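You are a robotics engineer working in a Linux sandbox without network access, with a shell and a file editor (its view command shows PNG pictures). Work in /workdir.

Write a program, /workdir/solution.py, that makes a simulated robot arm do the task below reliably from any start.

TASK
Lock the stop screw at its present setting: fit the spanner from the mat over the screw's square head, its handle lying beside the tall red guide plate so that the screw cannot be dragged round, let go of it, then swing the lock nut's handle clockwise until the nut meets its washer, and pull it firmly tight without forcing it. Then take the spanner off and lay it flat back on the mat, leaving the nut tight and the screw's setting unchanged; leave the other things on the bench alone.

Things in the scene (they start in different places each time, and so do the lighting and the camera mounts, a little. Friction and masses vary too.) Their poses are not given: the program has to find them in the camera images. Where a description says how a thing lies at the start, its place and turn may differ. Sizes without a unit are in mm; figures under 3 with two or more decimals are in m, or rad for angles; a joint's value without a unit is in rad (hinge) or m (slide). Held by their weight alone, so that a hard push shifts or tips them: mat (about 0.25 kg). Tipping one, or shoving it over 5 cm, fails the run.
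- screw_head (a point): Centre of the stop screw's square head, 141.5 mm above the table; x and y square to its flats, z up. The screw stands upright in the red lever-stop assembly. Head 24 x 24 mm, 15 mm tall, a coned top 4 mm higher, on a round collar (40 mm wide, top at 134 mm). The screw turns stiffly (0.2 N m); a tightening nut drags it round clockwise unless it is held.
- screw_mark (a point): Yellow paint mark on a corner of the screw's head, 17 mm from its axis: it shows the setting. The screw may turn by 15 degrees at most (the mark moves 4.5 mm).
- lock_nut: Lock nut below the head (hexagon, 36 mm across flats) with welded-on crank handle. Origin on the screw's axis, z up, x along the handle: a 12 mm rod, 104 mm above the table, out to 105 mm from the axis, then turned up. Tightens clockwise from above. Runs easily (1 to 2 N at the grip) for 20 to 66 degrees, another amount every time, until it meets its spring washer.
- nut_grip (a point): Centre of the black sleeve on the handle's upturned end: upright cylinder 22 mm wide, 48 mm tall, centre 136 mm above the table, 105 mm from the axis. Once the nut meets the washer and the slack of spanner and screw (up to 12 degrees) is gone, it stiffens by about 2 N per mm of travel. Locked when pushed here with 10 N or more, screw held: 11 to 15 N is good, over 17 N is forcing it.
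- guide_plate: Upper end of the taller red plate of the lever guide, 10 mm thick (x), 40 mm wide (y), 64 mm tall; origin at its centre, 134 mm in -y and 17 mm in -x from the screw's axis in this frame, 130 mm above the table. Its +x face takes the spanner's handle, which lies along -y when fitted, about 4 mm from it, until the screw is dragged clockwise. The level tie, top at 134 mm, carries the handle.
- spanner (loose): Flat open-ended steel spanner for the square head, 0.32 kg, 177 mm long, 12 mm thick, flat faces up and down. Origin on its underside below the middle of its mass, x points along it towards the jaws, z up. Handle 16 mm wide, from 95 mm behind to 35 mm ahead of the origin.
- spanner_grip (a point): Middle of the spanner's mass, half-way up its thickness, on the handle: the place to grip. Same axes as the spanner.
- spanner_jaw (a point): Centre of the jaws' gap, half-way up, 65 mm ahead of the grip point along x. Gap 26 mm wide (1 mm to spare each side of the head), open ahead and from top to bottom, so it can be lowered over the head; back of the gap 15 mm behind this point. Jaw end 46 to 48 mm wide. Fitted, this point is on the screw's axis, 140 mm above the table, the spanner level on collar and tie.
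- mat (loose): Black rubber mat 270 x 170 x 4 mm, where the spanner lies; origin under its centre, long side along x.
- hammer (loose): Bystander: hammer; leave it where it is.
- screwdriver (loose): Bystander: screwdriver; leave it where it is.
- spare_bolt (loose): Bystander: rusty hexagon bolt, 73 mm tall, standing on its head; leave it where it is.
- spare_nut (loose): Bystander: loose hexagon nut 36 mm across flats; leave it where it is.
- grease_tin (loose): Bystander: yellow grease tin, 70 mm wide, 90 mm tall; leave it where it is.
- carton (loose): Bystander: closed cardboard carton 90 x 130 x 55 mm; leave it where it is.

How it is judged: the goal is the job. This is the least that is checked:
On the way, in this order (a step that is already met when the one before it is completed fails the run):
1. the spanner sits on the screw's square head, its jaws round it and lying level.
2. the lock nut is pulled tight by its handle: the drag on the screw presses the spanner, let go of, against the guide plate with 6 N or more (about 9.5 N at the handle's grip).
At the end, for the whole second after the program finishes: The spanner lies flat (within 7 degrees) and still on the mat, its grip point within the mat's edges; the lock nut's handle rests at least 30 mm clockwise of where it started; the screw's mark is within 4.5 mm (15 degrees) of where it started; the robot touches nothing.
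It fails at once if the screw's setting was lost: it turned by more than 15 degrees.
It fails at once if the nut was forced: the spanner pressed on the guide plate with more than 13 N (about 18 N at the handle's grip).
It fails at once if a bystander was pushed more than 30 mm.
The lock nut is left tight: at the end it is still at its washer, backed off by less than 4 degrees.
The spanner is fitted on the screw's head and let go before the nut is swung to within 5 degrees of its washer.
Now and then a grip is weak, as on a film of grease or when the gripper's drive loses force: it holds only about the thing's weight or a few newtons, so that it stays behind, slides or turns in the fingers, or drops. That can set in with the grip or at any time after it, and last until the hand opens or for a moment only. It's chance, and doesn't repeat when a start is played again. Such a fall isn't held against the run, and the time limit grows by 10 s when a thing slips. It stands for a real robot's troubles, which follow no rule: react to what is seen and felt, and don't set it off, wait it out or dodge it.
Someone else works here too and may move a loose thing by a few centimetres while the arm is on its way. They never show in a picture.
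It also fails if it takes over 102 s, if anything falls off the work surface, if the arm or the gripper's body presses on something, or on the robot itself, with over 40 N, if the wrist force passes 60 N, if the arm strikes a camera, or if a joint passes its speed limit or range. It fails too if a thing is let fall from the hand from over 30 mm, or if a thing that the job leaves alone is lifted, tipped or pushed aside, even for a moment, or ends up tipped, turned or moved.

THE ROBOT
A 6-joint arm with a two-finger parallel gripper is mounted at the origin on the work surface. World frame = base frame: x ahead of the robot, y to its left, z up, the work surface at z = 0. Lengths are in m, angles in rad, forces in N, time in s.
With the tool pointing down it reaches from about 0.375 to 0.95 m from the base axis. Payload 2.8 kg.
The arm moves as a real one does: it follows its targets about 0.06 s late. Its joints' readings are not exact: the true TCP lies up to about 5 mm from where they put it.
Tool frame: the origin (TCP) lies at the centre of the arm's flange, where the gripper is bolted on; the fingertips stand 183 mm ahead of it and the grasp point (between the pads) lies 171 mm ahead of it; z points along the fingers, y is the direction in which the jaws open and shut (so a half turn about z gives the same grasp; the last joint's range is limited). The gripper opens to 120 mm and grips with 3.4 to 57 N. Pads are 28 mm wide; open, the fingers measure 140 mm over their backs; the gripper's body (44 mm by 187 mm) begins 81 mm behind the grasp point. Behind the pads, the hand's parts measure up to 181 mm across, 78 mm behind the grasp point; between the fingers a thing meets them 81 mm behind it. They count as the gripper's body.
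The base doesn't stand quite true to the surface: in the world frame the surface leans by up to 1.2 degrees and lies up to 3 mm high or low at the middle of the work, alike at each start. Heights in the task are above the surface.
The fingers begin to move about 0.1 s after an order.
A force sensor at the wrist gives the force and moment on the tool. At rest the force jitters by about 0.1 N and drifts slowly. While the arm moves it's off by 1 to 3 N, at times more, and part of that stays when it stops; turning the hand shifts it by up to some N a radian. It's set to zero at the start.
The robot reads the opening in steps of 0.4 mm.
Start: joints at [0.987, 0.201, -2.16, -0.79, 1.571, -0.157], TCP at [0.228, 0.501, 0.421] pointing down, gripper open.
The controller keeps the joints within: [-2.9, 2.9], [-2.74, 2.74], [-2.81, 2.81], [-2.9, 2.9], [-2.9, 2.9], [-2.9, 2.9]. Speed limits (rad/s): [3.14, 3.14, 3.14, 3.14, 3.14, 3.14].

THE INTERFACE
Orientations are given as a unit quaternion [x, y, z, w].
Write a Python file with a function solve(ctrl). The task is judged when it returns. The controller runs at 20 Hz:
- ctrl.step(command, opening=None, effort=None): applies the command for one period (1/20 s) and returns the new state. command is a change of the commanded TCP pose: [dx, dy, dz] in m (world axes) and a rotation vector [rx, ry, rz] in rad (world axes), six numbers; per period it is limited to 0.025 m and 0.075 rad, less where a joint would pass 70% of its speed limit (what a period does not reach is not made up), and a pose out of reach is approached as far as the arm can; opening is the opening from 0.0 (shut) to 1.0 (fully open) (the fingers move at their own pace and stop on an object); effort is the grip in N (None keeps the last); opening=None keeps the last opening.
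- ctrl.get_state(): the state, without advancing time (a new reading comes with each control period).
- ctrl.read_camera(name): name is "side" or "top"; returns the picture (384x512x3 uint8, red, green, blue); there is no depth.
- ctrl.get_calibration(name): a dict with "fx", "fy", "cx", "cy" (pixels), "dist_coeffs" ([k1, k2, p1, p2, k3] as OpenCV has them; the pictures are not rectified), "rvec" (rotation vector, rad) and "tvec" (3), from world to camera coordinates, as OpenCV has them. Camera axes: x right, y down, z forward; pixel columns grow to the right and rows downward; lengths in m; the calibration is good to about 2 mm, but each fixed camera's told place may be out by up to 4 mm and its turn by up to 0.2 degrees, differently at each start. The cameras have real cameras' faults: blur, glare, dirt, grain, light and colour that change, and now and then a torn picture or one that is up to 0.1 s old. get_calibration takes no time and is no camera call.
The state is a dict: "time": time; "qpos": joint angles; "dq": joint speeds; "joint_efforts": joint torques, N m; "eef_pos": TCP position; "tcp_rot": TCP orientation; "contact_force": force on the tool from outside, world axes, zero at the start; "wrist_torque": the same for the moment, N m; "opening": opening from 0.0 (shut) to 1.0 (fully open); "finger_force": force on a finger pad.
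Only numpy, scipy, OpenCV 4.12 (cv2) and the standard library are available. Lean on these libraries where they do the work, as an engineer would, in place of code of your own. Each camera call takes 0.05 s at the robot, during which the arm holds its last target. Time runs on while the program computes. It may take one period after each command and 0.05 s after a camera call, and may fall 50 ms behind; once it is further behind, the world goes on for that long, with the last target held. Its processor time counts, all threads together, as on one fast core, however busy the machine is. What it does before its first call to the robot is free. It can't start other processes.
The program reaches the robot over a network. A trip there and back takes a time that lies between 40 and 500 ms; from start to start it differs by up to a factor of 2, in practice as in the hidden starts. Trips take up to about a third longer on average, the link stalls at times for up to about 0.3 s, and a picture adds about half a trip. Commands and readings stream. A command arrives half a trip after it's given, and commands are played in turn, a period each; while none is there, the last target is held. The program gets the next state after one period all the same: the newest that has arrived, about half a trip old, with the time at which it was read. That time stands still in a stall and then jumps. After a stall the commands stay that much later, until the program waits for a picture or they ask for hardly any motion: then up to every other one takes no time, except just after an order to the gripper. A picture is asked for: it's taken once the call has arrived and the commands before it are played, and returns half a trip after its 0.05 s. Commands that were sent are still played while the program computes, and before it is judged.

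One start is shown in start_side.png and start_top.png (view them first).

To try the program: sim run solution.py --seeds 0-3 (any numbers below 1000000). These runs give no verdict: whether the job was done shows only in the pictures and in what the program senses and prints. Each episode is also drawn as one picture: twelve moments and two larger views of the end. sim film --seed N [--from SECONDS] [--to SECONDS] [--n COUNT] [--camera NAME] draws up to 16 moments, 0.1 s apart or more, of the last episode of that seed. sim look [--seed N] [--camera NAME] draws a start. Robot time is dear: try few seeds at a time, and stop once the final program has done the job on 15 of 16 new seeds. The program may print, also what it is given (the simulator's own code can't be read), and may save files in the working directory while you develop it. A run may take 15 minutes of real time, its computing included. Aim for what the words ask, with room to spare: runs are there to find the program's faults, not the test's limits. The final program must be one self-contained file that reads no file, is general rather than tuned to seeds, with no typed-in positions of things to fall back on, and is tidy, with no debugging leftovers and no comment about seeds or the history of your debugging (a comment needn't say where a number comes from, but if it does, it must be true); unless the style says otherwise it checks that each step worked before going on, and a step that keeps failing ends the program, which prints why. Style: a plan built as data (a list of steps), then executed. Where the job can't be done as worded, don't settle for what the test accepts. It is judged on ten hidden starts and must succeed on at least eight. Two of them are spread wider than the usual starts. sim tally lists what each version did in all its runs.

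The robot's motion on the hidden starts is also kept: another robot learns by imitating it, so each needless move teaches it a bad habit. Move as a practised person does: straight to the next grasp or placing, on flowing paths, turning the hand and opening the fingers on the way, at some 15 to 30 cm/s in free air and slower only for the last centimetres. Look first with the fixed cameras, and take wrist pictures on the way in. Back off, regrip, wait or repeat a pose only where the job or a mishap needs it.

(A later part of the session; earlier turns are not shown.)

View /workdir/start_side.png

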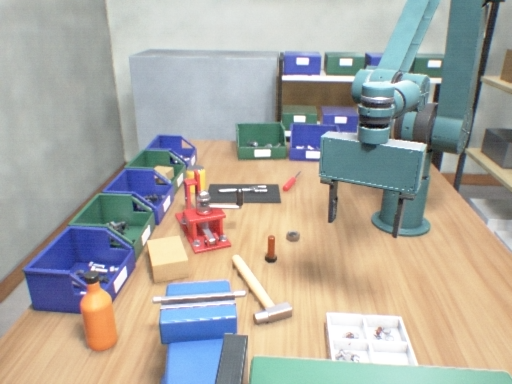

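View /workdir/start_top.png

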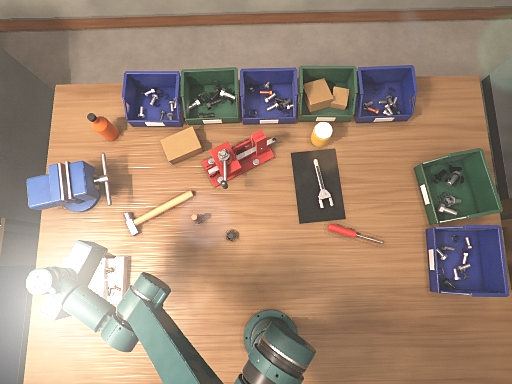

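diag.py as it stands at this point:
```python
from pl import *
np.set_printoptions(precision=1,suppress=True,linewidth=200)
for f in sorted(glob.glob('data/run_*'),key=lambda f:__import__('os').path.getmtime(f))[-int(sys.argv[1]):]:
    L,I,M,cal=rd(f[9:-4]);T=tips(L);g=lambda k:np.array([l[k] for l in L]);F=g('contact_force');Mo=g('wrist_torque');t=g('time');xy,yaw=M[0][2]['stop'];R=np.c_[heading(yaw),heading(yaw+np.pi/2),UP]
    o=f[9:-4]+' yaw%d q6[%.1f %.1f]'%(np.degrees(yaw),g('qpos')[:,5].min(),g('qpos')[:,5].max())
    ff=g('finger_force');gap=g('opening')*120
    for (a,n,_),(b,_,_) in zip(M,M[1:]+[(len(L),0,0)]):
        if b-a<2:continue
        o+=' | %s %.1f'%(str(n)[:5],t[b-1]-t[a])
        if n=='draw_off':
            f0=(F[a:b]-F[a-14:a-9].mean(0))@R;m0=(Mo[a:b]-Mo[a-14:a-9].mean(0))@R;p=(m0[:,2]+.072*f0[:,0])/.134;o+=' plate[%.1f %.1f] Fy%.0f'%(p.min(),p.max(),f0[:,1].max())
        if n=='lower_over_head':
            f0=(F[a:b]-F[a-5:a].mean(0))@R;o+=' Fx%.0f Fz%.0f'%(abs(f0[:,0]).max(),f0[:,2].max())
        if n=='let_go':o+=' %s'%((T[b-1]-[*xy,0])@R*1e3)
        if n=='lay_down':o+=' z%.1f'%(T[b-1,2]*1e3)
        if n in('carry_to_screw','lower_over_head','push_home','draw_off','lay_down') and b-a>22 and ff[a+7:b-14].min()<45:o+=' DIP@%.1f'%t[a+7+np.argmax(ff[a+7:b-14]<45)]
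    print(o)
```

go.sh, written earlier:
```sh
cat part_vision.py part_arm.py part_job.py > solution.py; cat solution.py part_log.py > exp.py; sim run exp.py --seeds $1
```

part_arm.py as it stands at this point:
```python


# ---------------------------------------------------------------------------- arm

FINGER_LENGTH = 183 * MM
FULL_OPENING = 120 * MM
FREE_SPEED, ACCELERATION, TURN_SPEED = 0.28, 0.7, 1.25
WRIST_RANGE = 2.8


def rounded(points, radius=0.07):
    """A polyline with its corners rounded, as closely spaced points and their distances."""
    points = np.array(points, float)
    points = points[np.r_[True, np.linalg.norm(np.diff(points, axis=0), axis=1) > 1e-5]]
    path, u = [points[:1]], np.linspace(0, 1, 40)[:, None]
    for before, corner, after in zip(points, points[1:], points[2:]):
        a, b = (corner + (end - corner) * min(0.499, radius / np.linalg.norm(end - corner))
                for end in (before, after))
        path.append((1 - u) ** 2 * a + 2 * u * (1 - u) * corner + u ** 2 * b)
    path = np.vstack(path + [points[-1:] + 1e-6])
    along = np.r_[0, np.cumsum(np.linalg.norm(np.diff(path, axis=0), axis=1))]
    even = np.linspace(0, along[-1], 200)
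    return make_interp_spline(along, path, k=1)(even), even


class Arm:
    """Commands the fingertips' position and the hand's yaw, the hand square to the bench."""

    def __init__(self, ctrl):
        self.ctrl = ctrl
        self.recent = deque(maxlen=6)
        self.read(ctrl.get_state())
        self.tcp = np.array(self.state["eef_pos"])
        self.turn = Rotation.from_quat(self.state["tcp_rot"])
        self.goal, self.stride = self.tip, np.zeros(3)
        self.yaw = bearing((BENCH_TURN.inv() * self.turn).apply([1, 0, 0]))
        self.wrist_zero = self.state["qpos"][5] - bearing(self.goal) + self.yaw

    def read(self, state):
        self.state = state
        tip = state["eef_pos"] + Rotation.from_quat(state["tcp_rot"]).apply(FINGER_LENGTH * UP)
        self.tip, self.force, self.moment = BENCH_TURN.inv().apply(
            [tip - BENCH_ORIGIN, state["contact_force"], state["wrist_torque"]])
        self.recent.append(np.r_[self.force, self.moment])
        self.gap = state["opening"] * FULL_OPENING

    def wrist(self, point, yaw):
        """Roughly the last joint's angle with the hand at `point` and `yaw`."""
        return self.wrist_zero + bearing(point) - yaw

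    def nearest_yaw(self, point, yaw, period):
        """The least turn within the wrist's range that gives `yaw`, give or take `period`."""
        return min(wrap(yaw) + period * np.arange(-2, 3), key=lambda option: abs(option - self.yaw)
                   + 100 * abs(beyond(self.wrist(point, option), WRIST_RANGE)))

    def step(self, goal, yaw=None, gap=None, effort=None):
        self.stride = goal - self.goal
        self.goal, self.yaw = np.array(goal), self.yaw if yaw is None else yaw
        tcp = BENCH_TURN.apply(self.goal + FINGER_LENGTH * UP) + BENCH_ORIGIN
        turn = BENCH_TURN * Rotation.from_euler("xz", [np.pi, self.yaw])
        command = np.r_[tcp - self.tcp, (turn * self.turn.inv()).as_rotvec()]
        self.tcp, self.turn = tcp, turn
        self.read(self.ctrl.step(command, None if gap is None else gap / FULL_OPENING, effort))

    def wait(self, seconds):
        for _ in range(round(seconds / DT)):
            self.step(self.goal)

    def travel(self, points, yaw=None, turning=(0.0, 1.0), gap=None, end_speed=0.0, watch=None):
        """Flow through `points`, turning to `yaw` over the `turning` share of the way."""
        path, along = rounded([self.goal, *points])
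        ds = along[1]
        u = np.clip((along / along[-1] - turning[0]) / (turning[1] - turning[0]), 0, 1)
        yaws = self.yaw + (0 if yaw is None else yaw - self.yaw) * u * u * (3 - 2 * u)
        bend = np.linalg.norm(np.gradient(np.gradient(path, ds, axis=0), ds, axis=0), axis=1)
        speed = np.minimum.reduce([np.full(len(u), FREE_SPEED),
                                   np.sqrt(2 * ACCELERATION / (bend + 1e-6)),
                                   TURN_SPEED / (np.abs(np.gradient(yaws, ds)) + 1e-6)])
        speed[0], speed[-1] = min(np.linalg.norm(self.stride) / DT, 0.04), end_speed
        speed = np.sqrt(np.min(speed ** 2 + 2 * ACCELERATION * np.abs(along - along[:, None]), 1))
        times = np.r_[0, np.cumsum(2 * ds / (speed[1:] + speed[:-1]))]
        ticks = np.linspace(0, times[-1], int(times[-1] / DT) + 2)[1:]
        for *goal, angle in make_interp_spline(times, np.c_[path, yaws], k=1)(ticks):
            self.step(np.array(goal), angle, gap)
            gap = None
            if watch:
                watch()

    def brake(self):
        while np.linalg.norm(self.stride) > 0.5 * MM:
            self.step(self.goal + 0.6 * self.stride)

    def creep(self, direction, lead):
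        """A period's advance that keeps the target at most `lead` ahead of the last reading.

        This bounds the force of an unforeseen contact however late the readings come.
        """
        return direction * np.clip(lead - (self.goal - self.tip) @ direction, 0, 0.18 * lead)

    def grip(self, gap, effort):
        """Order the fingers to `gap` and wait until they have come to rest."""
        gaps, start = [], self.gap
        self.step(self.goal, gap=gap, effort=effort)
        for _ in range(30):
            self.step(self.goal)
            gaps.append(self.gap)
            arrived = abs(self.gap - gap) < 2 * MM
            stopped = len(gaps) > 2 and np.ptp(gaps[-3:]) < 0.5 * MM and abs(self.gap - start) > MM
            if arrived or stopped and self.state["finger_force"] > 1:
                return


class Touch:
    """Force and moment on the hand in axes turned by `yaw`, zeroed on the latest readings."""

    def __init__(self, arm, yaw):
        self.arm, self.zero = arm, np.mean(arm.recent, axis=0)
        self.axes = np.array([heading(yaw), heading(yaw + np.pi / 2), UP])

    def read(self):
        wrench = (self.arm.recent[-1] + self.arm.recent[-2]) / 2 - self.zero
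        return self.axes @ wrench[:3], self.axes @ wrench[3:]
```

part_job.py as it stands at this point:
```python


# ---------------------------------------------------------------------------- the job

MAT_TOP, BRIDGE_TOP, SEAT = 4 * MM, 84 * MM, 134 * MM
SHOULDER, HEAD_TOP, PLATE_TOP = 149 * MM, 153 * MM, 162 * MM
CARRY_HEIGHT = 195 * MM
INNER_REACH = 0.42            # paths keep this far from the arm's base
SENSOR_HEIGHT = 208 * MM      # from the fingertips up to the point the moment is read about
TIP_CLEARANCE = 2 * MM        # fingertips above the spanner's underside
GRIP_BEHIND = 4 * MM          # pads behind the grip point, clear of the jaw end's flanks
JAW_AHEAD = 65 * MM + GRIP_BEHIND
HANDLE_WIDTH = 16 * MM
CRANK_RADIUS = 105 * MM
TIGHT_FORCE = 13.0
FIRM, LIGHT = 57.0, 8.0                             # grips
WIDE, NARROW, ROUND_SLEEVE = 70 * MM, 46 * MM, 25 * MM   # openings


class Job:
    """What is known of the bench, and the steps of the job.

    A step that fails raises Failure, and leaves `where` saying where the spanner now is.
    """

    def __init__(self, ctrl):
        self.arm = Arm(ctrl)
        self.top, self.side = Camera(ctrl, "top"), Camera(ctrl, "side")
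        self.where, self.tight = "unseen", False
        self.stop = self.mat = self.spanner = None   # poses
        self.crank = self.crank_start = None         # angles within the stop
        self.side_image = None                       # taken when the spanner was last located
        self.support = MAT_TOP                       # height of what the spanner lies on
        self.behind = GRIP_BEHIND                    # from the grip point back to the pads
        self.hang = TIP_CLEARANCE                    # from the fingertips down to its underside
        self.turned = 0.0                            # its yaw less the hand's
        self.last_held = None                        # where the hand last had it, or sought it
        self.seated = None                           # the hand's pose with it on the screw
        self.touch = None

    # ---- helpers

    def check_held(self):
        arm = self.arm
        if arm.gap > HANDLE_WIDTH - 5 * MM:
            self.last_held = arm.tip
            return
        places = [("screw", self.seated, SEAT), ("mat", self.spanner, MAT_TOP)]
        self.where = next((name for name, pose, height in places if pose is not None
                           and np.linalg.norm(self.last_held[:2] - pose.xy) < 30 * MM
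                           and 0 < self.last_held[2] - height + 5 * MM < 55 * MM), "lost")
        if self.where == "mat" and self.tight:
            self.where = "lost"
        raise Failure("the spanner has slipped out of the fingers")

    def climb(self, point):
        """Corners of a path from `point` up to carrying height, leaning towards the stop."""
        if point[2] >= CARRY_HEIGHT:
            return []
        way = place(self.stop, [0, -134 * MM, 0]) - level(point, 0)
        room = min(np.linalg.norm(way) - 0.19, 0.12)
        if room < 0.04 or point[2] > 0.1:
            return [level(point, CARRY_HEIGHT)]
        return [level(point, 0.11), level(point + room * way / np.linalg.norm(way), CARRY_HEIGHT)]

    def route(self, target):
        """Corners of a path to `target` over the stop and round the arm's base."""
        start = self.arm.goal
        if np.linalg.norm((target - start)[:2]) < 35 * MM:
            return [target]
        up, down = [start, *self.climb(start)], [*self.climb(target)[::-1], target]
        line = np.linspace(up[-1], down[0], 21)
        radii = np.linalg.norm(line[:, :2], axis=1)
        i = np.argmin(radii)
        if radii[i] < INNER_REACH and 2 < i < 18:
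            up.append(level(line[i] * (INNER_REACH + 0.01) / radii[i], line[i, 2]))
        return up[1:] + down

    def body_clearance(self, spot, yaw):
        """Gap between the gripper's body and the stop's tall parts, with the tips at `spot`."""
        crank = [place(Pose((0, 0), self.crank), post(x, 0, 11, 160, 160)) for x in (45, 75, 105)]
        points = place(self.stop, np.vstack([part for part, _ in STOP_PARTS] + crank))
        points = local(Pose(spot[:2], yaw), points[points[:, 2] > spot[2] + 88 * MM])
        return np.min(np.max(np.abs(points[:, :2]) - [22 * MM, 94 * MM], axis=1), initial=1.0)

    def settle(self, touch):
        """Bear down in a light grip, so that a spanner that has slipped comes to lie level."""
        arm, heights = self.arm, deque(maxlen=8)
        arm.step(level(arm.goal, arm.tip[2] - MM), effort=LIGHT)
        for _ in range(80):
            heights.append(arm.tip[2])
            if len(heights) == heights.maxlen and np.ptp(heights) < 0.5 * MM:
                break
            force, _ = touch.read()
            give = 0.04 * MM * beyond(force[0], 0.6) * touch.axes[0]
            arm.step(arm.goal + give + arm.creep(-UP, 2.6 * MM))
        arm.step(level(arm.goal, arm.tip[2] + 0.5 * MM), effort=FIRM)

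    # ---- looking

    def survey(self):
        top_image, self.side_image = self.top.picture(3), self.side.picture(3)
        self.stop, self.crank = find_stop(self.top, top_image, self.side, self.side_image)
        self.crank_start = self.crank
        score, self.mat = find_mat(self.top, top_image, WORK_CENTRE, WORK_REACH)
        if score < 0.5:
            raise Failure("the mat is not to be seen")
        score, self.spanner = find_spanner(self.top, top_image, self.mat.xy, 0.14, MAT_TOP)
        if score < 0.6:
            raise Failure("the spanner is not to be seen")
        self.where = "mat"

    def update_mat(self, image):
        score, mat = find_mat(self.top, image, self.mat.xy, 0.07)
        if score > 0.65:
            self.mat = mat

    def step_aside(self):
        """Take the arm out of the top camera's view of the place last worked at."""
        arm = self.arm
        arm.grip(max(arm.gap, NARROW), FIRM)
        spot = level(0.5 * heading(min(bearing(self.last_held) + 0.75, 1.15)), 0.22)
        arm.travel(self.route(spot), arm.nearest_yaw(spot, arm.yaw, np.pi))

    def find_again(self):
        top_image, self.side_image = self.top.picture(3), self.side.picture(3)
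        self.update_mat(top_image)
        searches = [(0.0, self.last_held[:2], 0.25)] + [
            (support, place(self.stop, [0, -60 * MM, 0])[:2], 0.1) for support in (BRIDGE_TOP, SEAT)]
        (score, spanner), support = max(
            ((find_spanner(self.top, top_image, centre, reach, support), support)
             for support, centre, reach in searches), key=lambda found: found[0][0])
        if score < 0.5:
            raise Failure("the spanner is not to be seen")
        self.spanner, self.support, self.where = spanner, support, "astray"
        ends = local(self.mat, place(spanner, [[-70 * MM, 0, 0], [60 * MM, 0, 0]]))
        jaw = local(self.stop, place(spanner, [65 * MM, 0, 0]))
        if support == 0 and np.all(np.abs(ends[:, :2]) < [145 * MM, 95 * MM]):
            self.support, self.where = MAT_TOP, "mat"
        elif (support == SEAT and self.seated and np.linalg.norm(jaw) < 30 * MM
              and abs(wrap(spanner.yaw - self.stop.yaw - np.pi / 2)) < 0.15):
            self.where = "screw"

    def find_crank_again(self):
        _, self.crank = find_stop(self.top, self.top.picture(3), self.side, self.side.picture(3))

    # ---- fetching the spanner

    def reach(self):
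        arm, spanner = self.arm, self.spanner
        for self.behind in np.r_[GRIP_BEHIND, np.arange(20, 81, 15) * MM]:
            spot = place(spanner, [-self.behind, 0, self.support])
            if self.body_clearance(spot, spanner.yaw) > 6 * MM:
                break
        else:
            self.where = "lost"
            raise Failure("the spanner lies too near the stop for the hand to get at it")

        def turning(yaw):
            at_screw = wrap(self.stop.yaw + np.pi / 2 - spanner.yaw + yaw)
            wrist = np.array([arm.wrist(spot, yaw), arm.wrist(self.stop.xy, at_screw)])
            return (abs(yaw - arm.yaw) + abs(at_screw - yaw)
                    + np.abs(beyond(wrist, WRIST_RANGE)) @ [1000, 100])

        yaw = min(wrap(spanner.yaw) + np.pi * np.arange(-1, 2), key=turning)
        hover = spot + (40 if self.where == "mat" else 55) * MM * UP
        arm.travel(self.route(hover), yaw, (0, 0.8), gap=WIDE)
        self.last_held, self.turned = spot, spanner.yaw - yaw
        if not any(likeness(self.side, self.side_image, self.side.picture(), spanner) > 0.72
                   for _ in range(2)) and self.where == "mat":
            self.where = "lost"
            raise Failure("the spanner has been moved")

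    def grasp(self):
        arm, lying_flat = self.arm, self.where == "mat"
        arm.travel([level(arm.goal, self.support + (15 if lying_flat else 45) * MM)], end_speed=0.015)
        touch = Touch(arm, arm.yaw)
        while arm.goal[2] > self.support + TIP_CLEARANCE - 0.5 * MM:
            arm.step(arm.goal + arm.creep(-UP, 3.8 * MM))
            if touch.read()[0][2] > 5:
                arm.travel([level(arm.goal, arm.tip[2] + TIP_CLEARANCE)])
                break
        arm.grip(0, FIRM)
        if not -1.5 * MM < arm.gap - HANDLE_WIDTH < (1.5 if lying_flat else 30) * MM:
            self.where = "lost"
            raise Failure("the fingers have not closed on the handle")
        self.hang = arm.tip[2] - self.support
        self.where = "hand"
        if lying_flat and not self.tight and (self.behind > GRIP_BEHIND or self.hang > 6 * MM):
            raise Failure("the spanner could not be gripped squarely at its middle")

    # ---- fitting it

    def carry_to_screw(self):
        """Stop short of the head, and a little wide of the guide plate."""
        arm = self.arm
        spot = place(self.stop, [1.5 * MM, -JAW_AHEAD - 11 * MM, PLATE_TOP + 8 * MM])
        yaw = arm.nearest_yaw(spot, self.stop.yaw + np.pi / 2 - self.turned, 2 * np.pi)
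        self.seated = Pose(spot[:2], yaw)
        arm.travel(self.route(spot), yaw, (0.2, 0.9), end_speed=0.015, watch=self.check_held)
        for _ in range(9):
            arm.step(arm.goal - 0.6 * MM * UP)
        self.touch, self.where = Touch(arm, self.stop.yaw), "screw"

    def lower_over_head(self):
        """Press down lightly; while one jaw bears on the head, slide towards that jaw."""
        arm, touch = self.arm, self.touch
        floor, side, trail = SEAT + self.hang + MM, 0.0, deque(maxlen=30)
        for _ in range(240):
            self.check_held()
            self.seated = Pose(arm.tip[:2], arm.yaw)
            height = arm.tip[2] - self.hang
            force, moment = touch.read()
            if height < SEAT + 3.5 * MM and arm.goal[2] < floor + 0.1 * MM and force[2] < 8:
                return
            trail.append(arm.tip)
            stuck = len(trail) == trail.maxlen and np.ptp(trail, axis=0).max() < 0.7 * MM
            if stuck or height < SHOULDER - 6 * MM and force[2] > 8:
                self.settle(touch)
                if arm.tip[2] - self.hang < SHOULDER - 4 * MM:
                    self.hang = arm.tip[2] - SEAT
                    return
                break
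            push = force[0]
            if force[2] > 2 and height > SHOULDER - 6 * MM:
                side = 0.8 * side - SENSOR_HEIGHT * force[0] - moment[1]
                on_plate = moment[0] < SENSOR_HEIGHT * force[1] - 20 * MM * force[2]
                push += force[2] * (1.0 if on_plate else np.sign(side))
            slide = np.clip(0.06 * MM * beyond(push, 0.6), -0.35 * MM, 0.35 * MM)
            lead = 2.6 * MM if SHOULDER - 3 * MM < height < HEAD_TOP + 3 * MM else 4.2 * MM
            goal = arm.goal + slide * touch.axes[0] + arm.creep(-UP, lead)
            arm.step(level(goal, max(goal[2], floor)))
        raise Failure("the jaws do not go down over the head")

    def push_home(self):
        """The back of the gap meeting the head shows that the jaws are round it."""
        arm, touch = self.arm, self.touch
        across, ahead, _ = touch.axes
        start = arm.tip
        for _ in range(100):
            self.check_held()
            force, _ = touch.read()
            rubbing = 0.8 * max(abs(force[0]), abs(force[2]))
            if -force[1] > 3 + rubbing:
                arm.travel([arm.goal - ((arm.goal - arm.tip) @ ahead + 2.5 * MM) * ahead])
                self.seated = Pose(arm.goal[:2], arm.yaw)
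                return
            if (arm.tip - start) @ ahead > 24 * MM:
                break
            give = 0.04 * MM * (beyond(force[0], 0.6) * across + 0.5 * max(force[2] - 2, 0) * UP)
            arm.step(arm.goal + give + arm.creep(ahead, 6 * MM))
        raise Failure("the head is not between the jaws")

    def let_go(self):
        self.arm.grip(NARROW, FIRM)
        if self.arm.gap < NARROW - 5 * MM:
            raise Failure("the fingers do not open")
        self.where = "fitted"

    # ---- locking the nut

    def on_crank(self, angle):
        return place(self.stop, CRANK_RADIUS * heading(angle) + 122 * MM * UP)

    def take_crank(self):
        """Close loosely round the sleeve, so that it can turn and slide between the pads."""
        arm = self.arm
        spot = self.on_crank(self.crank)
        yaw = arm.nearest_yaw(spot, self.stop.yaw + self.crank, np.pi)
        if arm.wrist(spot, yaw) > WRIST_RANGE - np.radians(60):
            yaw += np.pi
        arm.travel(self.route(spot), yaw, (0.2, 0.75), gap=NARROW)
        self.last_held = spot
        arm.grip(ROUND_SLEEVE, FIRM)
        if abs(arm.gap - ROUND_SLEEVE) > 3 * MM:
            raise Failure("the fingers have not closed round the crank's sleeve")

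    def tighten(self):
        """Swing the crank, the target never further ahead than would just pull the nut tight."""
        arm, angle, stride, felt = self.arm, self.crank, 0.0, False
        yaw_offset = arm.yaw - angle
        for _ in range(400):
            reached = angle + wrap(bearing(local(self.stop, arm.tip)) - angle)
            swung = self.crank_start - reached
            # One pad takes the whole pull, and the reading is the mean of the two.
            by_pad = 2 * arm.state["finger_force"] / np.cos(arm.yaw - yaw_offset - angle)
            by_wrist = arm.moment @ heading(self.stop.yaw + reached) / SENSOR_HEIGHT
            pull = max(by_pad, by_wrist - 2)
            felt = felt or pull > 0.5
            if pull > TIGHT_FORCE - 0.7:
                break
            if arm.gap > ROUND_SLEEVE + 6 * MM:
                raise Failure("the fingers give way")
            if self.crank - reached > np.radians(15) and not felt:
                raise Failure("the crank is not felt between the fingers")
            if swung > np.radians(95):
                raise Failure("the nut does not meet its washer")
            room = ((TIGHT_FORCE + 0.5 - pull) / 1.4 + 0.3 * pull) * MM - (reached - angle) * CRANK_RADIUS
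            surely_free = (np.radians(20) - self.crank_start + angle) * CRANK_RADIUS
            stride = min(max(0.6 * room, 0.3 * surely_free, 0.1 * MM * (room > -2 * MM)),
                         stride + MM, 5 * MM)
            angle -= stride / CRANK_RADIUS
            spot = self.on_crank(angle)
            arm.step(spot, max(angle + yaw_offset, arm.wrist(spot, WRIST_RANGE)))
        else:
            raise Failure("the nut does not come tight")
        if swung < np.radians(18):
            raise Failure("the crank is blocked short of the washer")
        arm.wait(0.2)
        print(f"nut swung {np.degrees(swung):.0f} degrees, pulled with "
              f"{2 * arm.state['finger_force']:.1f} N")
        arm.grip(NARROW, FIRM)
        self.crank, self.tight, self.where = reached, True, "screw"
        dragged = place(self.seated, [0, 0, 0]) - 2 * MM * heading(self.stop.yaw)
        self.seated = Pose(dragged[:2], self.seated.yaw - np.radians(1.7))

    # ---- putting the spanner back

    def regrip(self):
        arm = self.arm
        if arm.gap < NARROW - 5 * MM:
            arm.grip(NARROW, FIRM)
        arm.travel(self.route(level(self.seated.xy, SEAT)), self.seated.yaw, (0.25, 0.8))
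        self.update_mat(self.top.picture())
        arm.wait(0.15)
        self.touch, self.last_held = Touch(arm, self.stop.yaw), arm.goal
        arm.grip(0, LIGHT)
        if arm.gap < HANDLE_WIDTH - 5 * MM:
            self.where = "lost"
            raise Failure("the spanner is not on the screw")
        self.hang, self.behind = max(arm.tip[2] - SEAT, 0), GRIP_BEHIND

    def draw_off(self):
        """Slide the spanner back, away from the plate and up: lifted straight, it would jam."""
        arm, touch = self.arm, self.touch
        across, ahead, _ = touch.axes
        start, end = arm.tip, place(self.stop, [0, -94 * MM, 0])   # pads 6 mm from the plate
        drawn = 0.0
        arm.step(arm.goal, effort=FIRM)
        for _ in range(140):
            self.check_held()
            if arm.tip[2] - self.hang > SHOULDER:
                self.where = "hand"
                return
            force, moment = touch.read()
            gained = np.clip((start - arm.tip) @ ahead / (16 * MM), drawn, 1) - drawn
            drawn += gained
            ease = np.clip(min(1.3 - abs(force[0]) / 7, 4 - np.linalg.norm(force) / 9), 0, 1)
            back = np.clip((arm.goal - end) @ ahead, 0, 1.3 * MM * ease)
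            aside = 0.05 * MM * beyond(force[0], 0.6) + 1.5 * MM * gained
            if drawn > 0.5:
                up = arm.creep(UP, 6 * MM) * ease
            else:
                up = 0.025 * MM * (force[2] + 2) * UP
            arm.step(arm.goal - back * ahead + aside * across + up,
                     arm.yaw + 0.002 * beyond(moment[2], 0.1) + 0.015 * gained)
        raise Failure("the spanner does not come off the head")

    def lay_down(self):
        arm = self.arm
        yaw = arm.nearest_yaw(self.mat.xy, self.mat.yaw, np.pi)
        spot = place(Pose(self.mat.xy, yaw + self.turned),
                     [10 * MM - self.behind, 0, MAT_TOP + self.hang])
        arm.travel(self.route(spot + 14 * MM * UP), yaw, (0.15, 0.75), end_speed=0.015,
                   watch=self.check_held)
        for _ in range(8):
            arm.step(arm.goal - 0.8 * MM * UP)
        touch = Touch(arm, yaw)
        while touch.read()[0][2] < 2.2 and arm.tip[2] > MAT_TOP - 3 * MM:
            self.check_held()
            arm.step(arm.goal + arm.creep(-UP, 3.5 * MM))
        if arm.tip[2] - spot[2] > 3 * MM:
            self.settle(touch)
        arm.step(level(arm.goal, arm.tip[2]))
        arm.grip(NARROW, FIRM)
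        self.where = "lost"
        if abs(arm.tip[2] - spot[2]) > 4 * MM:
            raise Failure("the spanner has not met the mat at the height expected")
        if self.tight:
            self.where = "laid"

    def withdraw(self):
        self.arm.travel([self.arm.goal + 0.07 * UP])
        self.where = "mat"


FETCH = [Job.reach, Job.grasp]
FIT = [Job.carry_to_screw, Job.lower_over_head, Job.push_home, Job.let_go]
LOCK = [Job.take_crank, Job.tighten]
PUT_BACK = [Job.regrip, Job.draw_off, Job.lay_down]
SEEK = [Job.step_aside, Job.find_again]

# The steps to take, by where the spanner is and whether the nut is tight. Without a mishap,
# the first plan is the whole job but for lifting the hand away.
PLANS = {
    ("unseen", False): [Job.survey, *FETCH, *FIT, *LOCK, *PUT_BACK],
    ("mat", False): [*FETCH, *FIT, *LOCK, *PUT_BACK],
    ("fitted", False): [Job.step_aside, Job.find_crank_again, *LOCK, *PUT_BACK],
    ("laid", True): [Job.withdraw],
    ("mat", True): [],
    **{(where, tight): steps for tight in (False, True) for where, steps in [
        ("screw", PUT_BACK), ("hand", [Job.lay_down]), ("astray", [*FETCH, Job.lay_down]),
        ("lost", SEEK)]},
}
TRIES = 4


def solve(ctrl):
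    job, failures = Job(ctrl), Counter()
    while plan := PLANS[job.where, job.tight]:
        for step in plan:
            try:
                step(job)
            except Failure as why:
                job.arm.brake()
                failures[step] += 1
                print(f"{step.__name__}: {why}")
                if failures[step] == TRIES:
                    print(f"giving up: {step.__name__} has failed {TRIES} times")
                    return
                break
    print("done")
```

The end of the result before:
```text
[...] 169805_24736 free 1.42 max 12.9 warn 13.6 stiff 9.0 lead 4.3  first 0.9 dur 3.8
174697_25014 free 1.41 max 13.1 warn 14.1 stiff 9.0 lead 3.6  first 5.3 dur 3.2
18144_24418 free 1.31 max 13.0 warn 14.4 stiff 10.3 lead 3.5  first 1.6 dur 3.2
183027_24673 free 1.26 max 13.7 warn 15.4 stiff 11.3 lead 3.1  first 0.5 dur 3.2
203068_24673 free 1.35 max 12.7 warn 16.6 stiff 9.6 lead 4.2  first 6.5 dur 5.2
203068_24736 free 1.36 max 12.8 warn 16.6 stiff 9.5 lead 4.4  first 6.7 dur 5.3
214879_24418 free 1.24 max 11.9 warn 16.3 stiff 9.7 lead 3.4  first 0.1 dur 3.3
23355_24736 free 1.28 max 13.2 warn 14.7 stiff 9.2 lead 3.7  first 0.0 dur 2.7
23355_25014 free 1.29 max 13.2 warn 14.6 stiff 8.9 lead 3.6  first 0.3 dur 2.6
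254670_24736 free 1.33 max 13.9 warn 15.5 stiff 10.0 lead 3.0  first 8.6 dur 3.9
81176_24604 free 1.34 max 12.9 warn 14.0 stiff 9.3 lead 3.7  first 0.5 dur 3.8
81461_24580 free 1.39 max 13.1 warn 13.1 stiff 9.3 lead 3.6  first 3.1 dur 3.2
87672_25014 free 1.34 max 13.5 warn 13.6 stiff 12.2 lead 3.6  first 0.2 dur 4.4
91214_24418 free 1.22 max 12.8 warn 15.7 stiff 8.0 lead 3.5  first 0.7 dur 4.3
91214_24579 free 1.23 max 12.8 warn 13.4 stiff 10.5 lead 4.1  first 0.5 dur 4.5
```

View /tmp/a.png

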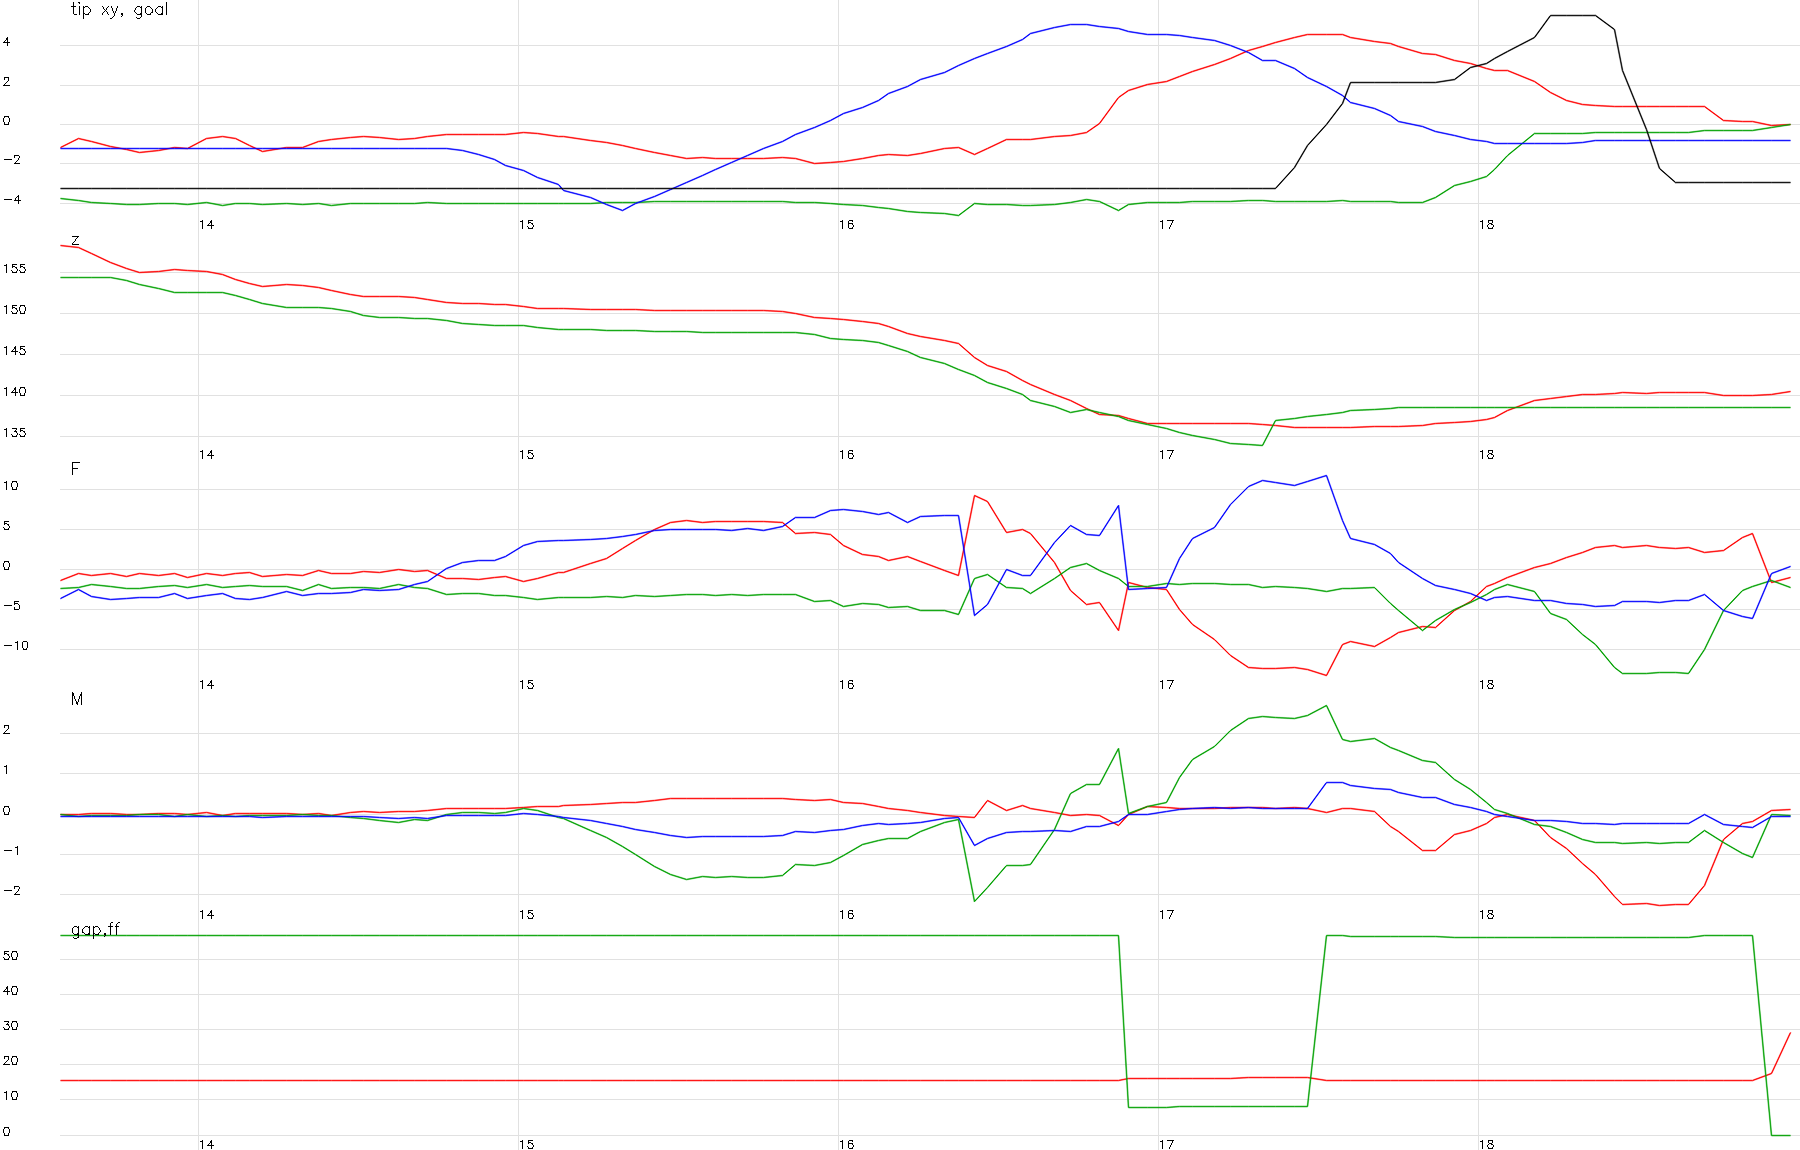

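```bash
cd /workdir; python3 - <<'E'
s=open('part_arm.py').read()
s=s.replace("""        self.recent = deque(maxlen=6)
""","""        self.recent = deque(maxlen=6)
        self.squeeze, self.since_order, self.weak_for = 0.0, 0, 0
""")
s=s.replace("""        self.read(self.ctrl.step(command, None if gap is None else gap / FULL_OPENING, effort))
""","""        self.read(self.ctrl.step(command, None if gap is None else gap / FULL_OPENING, effort))
        self.since_order += 1
        if gap is not None or effort is not None:
            self.squeeze, self.since_order = 0.0 if gap else effort, 0
        weak = self.since_order > 11 and self.state["finger_force"] < 0.75 * self.squeeze
        self.weak_for = self.weak_for + 1 if weak else 0
""")
s=s.replace('''    def grip(self''','''    def ease_down(self):
        """Sink slowly until the latest readings are clear of the jolts of a fast move."""
        calm = 0
        for _ in range(20):
            self.step(self.goal + self.creep(-UP, 5 * MM))
            calm += self.tip[2] - self.goal[2] < 6 * MM
            if calm > self.recent.maxlen:
                return

    def grip(self''')
s=s.replace('''    def read(self):
        wrench = (self.arm''','''    def refine_zero(self):
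        """Average an earlier reading into the zero, unless a contact has begun since."""
        if np.linalg.norm(self.read()[1]) < 0.08:
            self.zero += 0.15 * (self.arm.recent[-3] - self.zero)

    def read(self):
        wrench = (self.arm''')
open('part_arm.py','w').write(s)

s=open('part_job.py').read()
def cut(a,b,new):
    global s
    i=s.index(a);j=s.index(b,i);s=s[:i]+new+s[j:]
s=s.replace("""FIRM, LIGHT = 57.0, 8.0                             # grips
WIDE, NARROW, ROUND_SLEEVE = 70 * MM, 46 * MM, 25 * MM   # openings""","""FIRM, LIGHT = 57.0, 8.0                   # grips
OPEN, ROUND_SLEEVE = 66 * MM, 25 * MM     # openings""")
s=s.replace("max(arm.gap, NARROW)","OPEN").replace("NARROW","OPEN").replace("WIDE","OPEN")
s=s.replace("""JAW_AHEAD = 65""","""REGRIP_AHEAD = 14 * MM        # a hold further forward leaves room to slide the jaws right off
JAW_AHEAD = 65""")
s=s.replace('''    def climb(self''','''    def renew_weak_grip(self):
        """Take a fresh hold, if the grip stays weak while the spanner is resting on something."""
        if self.arm.weak_for > 4:
            print("the grip is weak: taking a fresh hold")
            self.arm.grip(self.arm.gap + 12 * MM, FIRM)
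            self.arm.grip(0, LIGHT)
            self.arm.step(self.arm.goal, effort=FIRM)

    def climb(self''')
cut("        for _ in range(9):\n            arm.step(arm.goal - 0.6","        self.touch, self.where","        arm.ease_down()\n")
s=s.replace("PLATE_TOP + 8 * MM]","PLATE_TOP + 9 * MM]")
cut("        floor, side, trail =","    def push_home",'''        floor, trail = SEAT + self.hang + MM, deque(maxlen=40)
        side, bearing_for, slipped = 0.0, 0, False
        for _ in range(260):
            self.check_held()
            self.seated = Pose(arm.tip[:2], arm.yaw)
            height = arm.tip[2] - self.hang
            if height > HEAD_TOP + 2 * MM:
                touch.refine_zero()
            force, moment = touch.read()
            slipped |= arm.weak_for > 0 and height < HEAD_TOP + 5 * MM
            if height < SEAT + 3.5 * MM and arm.goal[2] < floor + 0.1 * MM:
                break
            trail.append(arm.tip)
            stuck = len(trail) == trail.maxlen and np.ptp(trail, axis=0).max() < 0.7 * MM
            bearing_for = bearing_for + 1 if force[2] > max(4, abs(force[0])) else 0
            if stuck or bearing_for > 6 and height < SHOULDER - 7 * MM:
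                self.settle(touch)
                break
            push = force[0]
            if force[2] > 2 and height > SHOULDER - 7 * MM:
                # The roll moment that the side force does not explain tells which jaw bears.
                side_force = (force[0] - moment[2] / (JAW_AHEAD + 6 * MM)) / 2
                side = 0.85 * side - SENSOR_HEIGHT * side_force - moment[1]
                on_plate = moment[0] < SENSOR_HEIGHT * force[1] - 20 * MM * force[2]
                push += force[2] * (1.0 if on_plate else np.sign(side))
            slide = np.clip(0.06 * MM * beyond(push, 0.6), -0.3 * MM, 0.3 * MM)
            lead = 2.8 * MM if SHOULDER - 4 * MM < height < HEAD_TOP + 2 * MM else 4.2 * MM
            sink = arm.creep(-UP, lead) * (force[2] < 5) + 0.03 * MM * max(force[2] - 7, 0) * UP
            goal = arm.goal + slide * touch.axes[0] + sink
            arm.step(level(goal, max(goal[2], floor)))
        if slipped:
            raise Failure("the spanner has slipped in the fingers while going over the head")
        if arm.tip[2] - self.hang > SEAT + 6 * MM:
            raise Failure("the jaws do not go down over the head")

''')
s=s.replace("""        for _ in range(100):
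            self.check_held()
            force, _ = touch.read()
            rubbing""","""        for _ in range(100):
            self.check_held()
            self.renew_weak_grip()
            force, _ = touch.read()
            rubbing""")
s=s.replace("""            give = 0.04 * MM * (beyond(force[0], 0.6) * across + 0.5 * max(force[2] - 2, 0) * UP)
            arm.step(arm.goal + give + arm.creep(ahead, 6 * MM))""","""            give = 0.025 * MM * (beyond(force[0], 0.6) * across + 0.4 * max(force[2] - 2, 0) * UP)
            arm.step(arm.goal + give + arm.creep(ahead, 6 * MM) * (arm.weak_for == 0))""")
s=s.replace("give = 0.04 * MM * beyond(force[0], 0.6) * touch.axes[0]","give = 0.025 * MM * beyond(force[0], 0.6) * touch.axes[0]")
cut("            room = ((TIGHT","            surely_free",'''            spring = (TIGHT_FORCE + 0.5 - pull) / 1.4 + 0.3 * pull   # mm, with the arm's give
            slack = 4 * np.clip(3.5 - pull, 0, 2)
            room = (spring + slack) * MM - (reached - angle) * CRANK_RADIUS
''')
s=s.replace("max(0.6 * room,","max(0.5 * room,")
cut("        arm.travel(self.route(level(self.seated.xy, SEAT))","    def lay_down",'''        spot = level(self.seated.xy, SEAT) + REGRIP_AHEAD * heading(self.stop.yaw + np.pi / 2)
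        arm.travel(self.route(spot), self.seated.yaw, (0.25, 0.8))
        self.update_mat(self.top.picture())
        arm.wait(0.15)
        self.touch, self.last_held = Touch(arm, self.stop.yaw), spot
        arm.grip(0, LIGHT)
        if arm.gap < HANDLE_WIDTH - 5 * MM:
            self.where = "lost"
            raise Failure("the spanner is not on the screw")
        self.hang, self.behind = max(arm.tip[2] - SEAT, 0), GRIP_BEHIND - REGRIP_AHEAD

    def draw_off(self):
        """Slide the jaws back off the head: wedged by the drag, they would jam if lifted."""
        arm, touch = self.arm, self.touch
        across, ahead, _ = touch.axes
        start = local(self.stop, arm.tip)[1]
        end = max(start - 35 * MM, -96 * MM)   # the pads stay short of the guide plate
        arm.step(arm.goal, effort=FIRM)
        for _ in range(160):
            self.check_held()
            self.renew_weak_grip()
            force, moment = touch.read()
            reached, aimed = local(self.stop, [arm.tip, arm.goal])[:, 1]
            if reached < end + 7 * MM and aimed < end + 0.1 * MM:
                arm.travel([arm.goal + 5 * MM * across + 12 * MM * UP], end_speed=0.04)
                self.where = "hand"
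                return
            ease = np.clip(min(1.5 - force[0] / 7, 3.5 - np.linalg.norm(force) / 10), 0, 1)
            pace = 2 * MM if reached < start - 4 * MM else 1.1 * MM
            back = np.clip(aimed - end, 0, pace * ease * (arm.weak_for == 0))
            give = 0.018 * MM * (beyond(force[0], 0.6) * across + 0.4 * (force[2] + 2) * UP)
            arm.step(arm.goal - back * ahead + give, arm.yaw + 0.001 * beyond(moment[2], 0.1))
        raise Failure("the spanner does not come off the head")

''')
cut("        for _ in range(8):\n            arm.step(arm.goal - 0.8","        touch = Touch(arm, yaw)","        arm.ease_down()\n")
s=s.replace("touch.read()[0][2] < 2.2","touch.read()[0][2] < 2.8").replace("spot + 14 * MM * UP","spot + 12 * MM * UP")
open('part_job.py','w').write(s)
E
sed -i "s/'settle'}/'settle','renew_weak_grip'}/" part_log.py; sed -i "s/o+=' plate/o+=' gap%.1f'%gap[a+8];o+=' plate/; s/\.072\*f0/.06*f0/" diag.py; bash go.sh 15,12; python3 diag.py 2
```

```text
seed 15: ran (52.02 s, 0.48 s of it while the program computed)
  peaks (forces smoothed over 0.04 s; joint_speed as a share of its limit): {'wrist_N': 12.57, 'joint_speed': 0.55}
  printed:
    KEY 174697_25216
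    spanner 0.93 [ 493.25 -419.75] 187 0.004
    likeness 0.77
    tighten: the nut does not come tight
    find_crank_again: the lever stop is not to be seen
    find_crank_again: the lever stop is not to be seen
    find_crank_again: the lever stop is not to be seen
    find_crank_again: the lever stop is not to be seen
    giving up: find_crank_again has failed 4 times
seed 12: ran (34.35 s, 0.33 s of it while the program computed)
  peaks (forces smoothed over 0.04 s; joint_speed as a share of its limit): {'wrist_N': 49.98, 'joint_speed': 0.55}
  printed:
    KEY 23355_25216
    spanner 0.94 [ 486.25 -289.25] 174 0.004
    likeness 0.97
    nut swung 35 degrees, pulled with 12.8 N
    done
seed 12 drawn, picture: /workdir/pics/film_42_12.png
seed 15 drawn, picture: /workdir/pics/film_42_15.png
2 run
23355_25216 yaw40 q6[-0.7 1.4] | reach 3.7 | grasp 2.3 | carry 2.6 | lower 4.4 Fx5 Fz9 | push_ 1.1 | let_g 0.5 [ -2.7 -72.8 139.4] | take_ 1.9 | tight 3.8 | regri 2.3 | draw_ 2.2 gap15.7 plate[-8.1 3.5] Fy33 | lay_d 4.6 z5.1 | withd 0.6
174697_25216 yaw6 q6[-1.0 2.6] | reach 4.2 | grasp 2.6 | carry 3.5 | lower 3.5 Fx6 Fz8 | push_ 2.9 | let_g 0.5 [  2.6 -79.8 139.4] | take_ 2.1 | tight 19.9 | step_ 2.4 | None 0.1 | step_ 0.2 | step_ 1.8
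```

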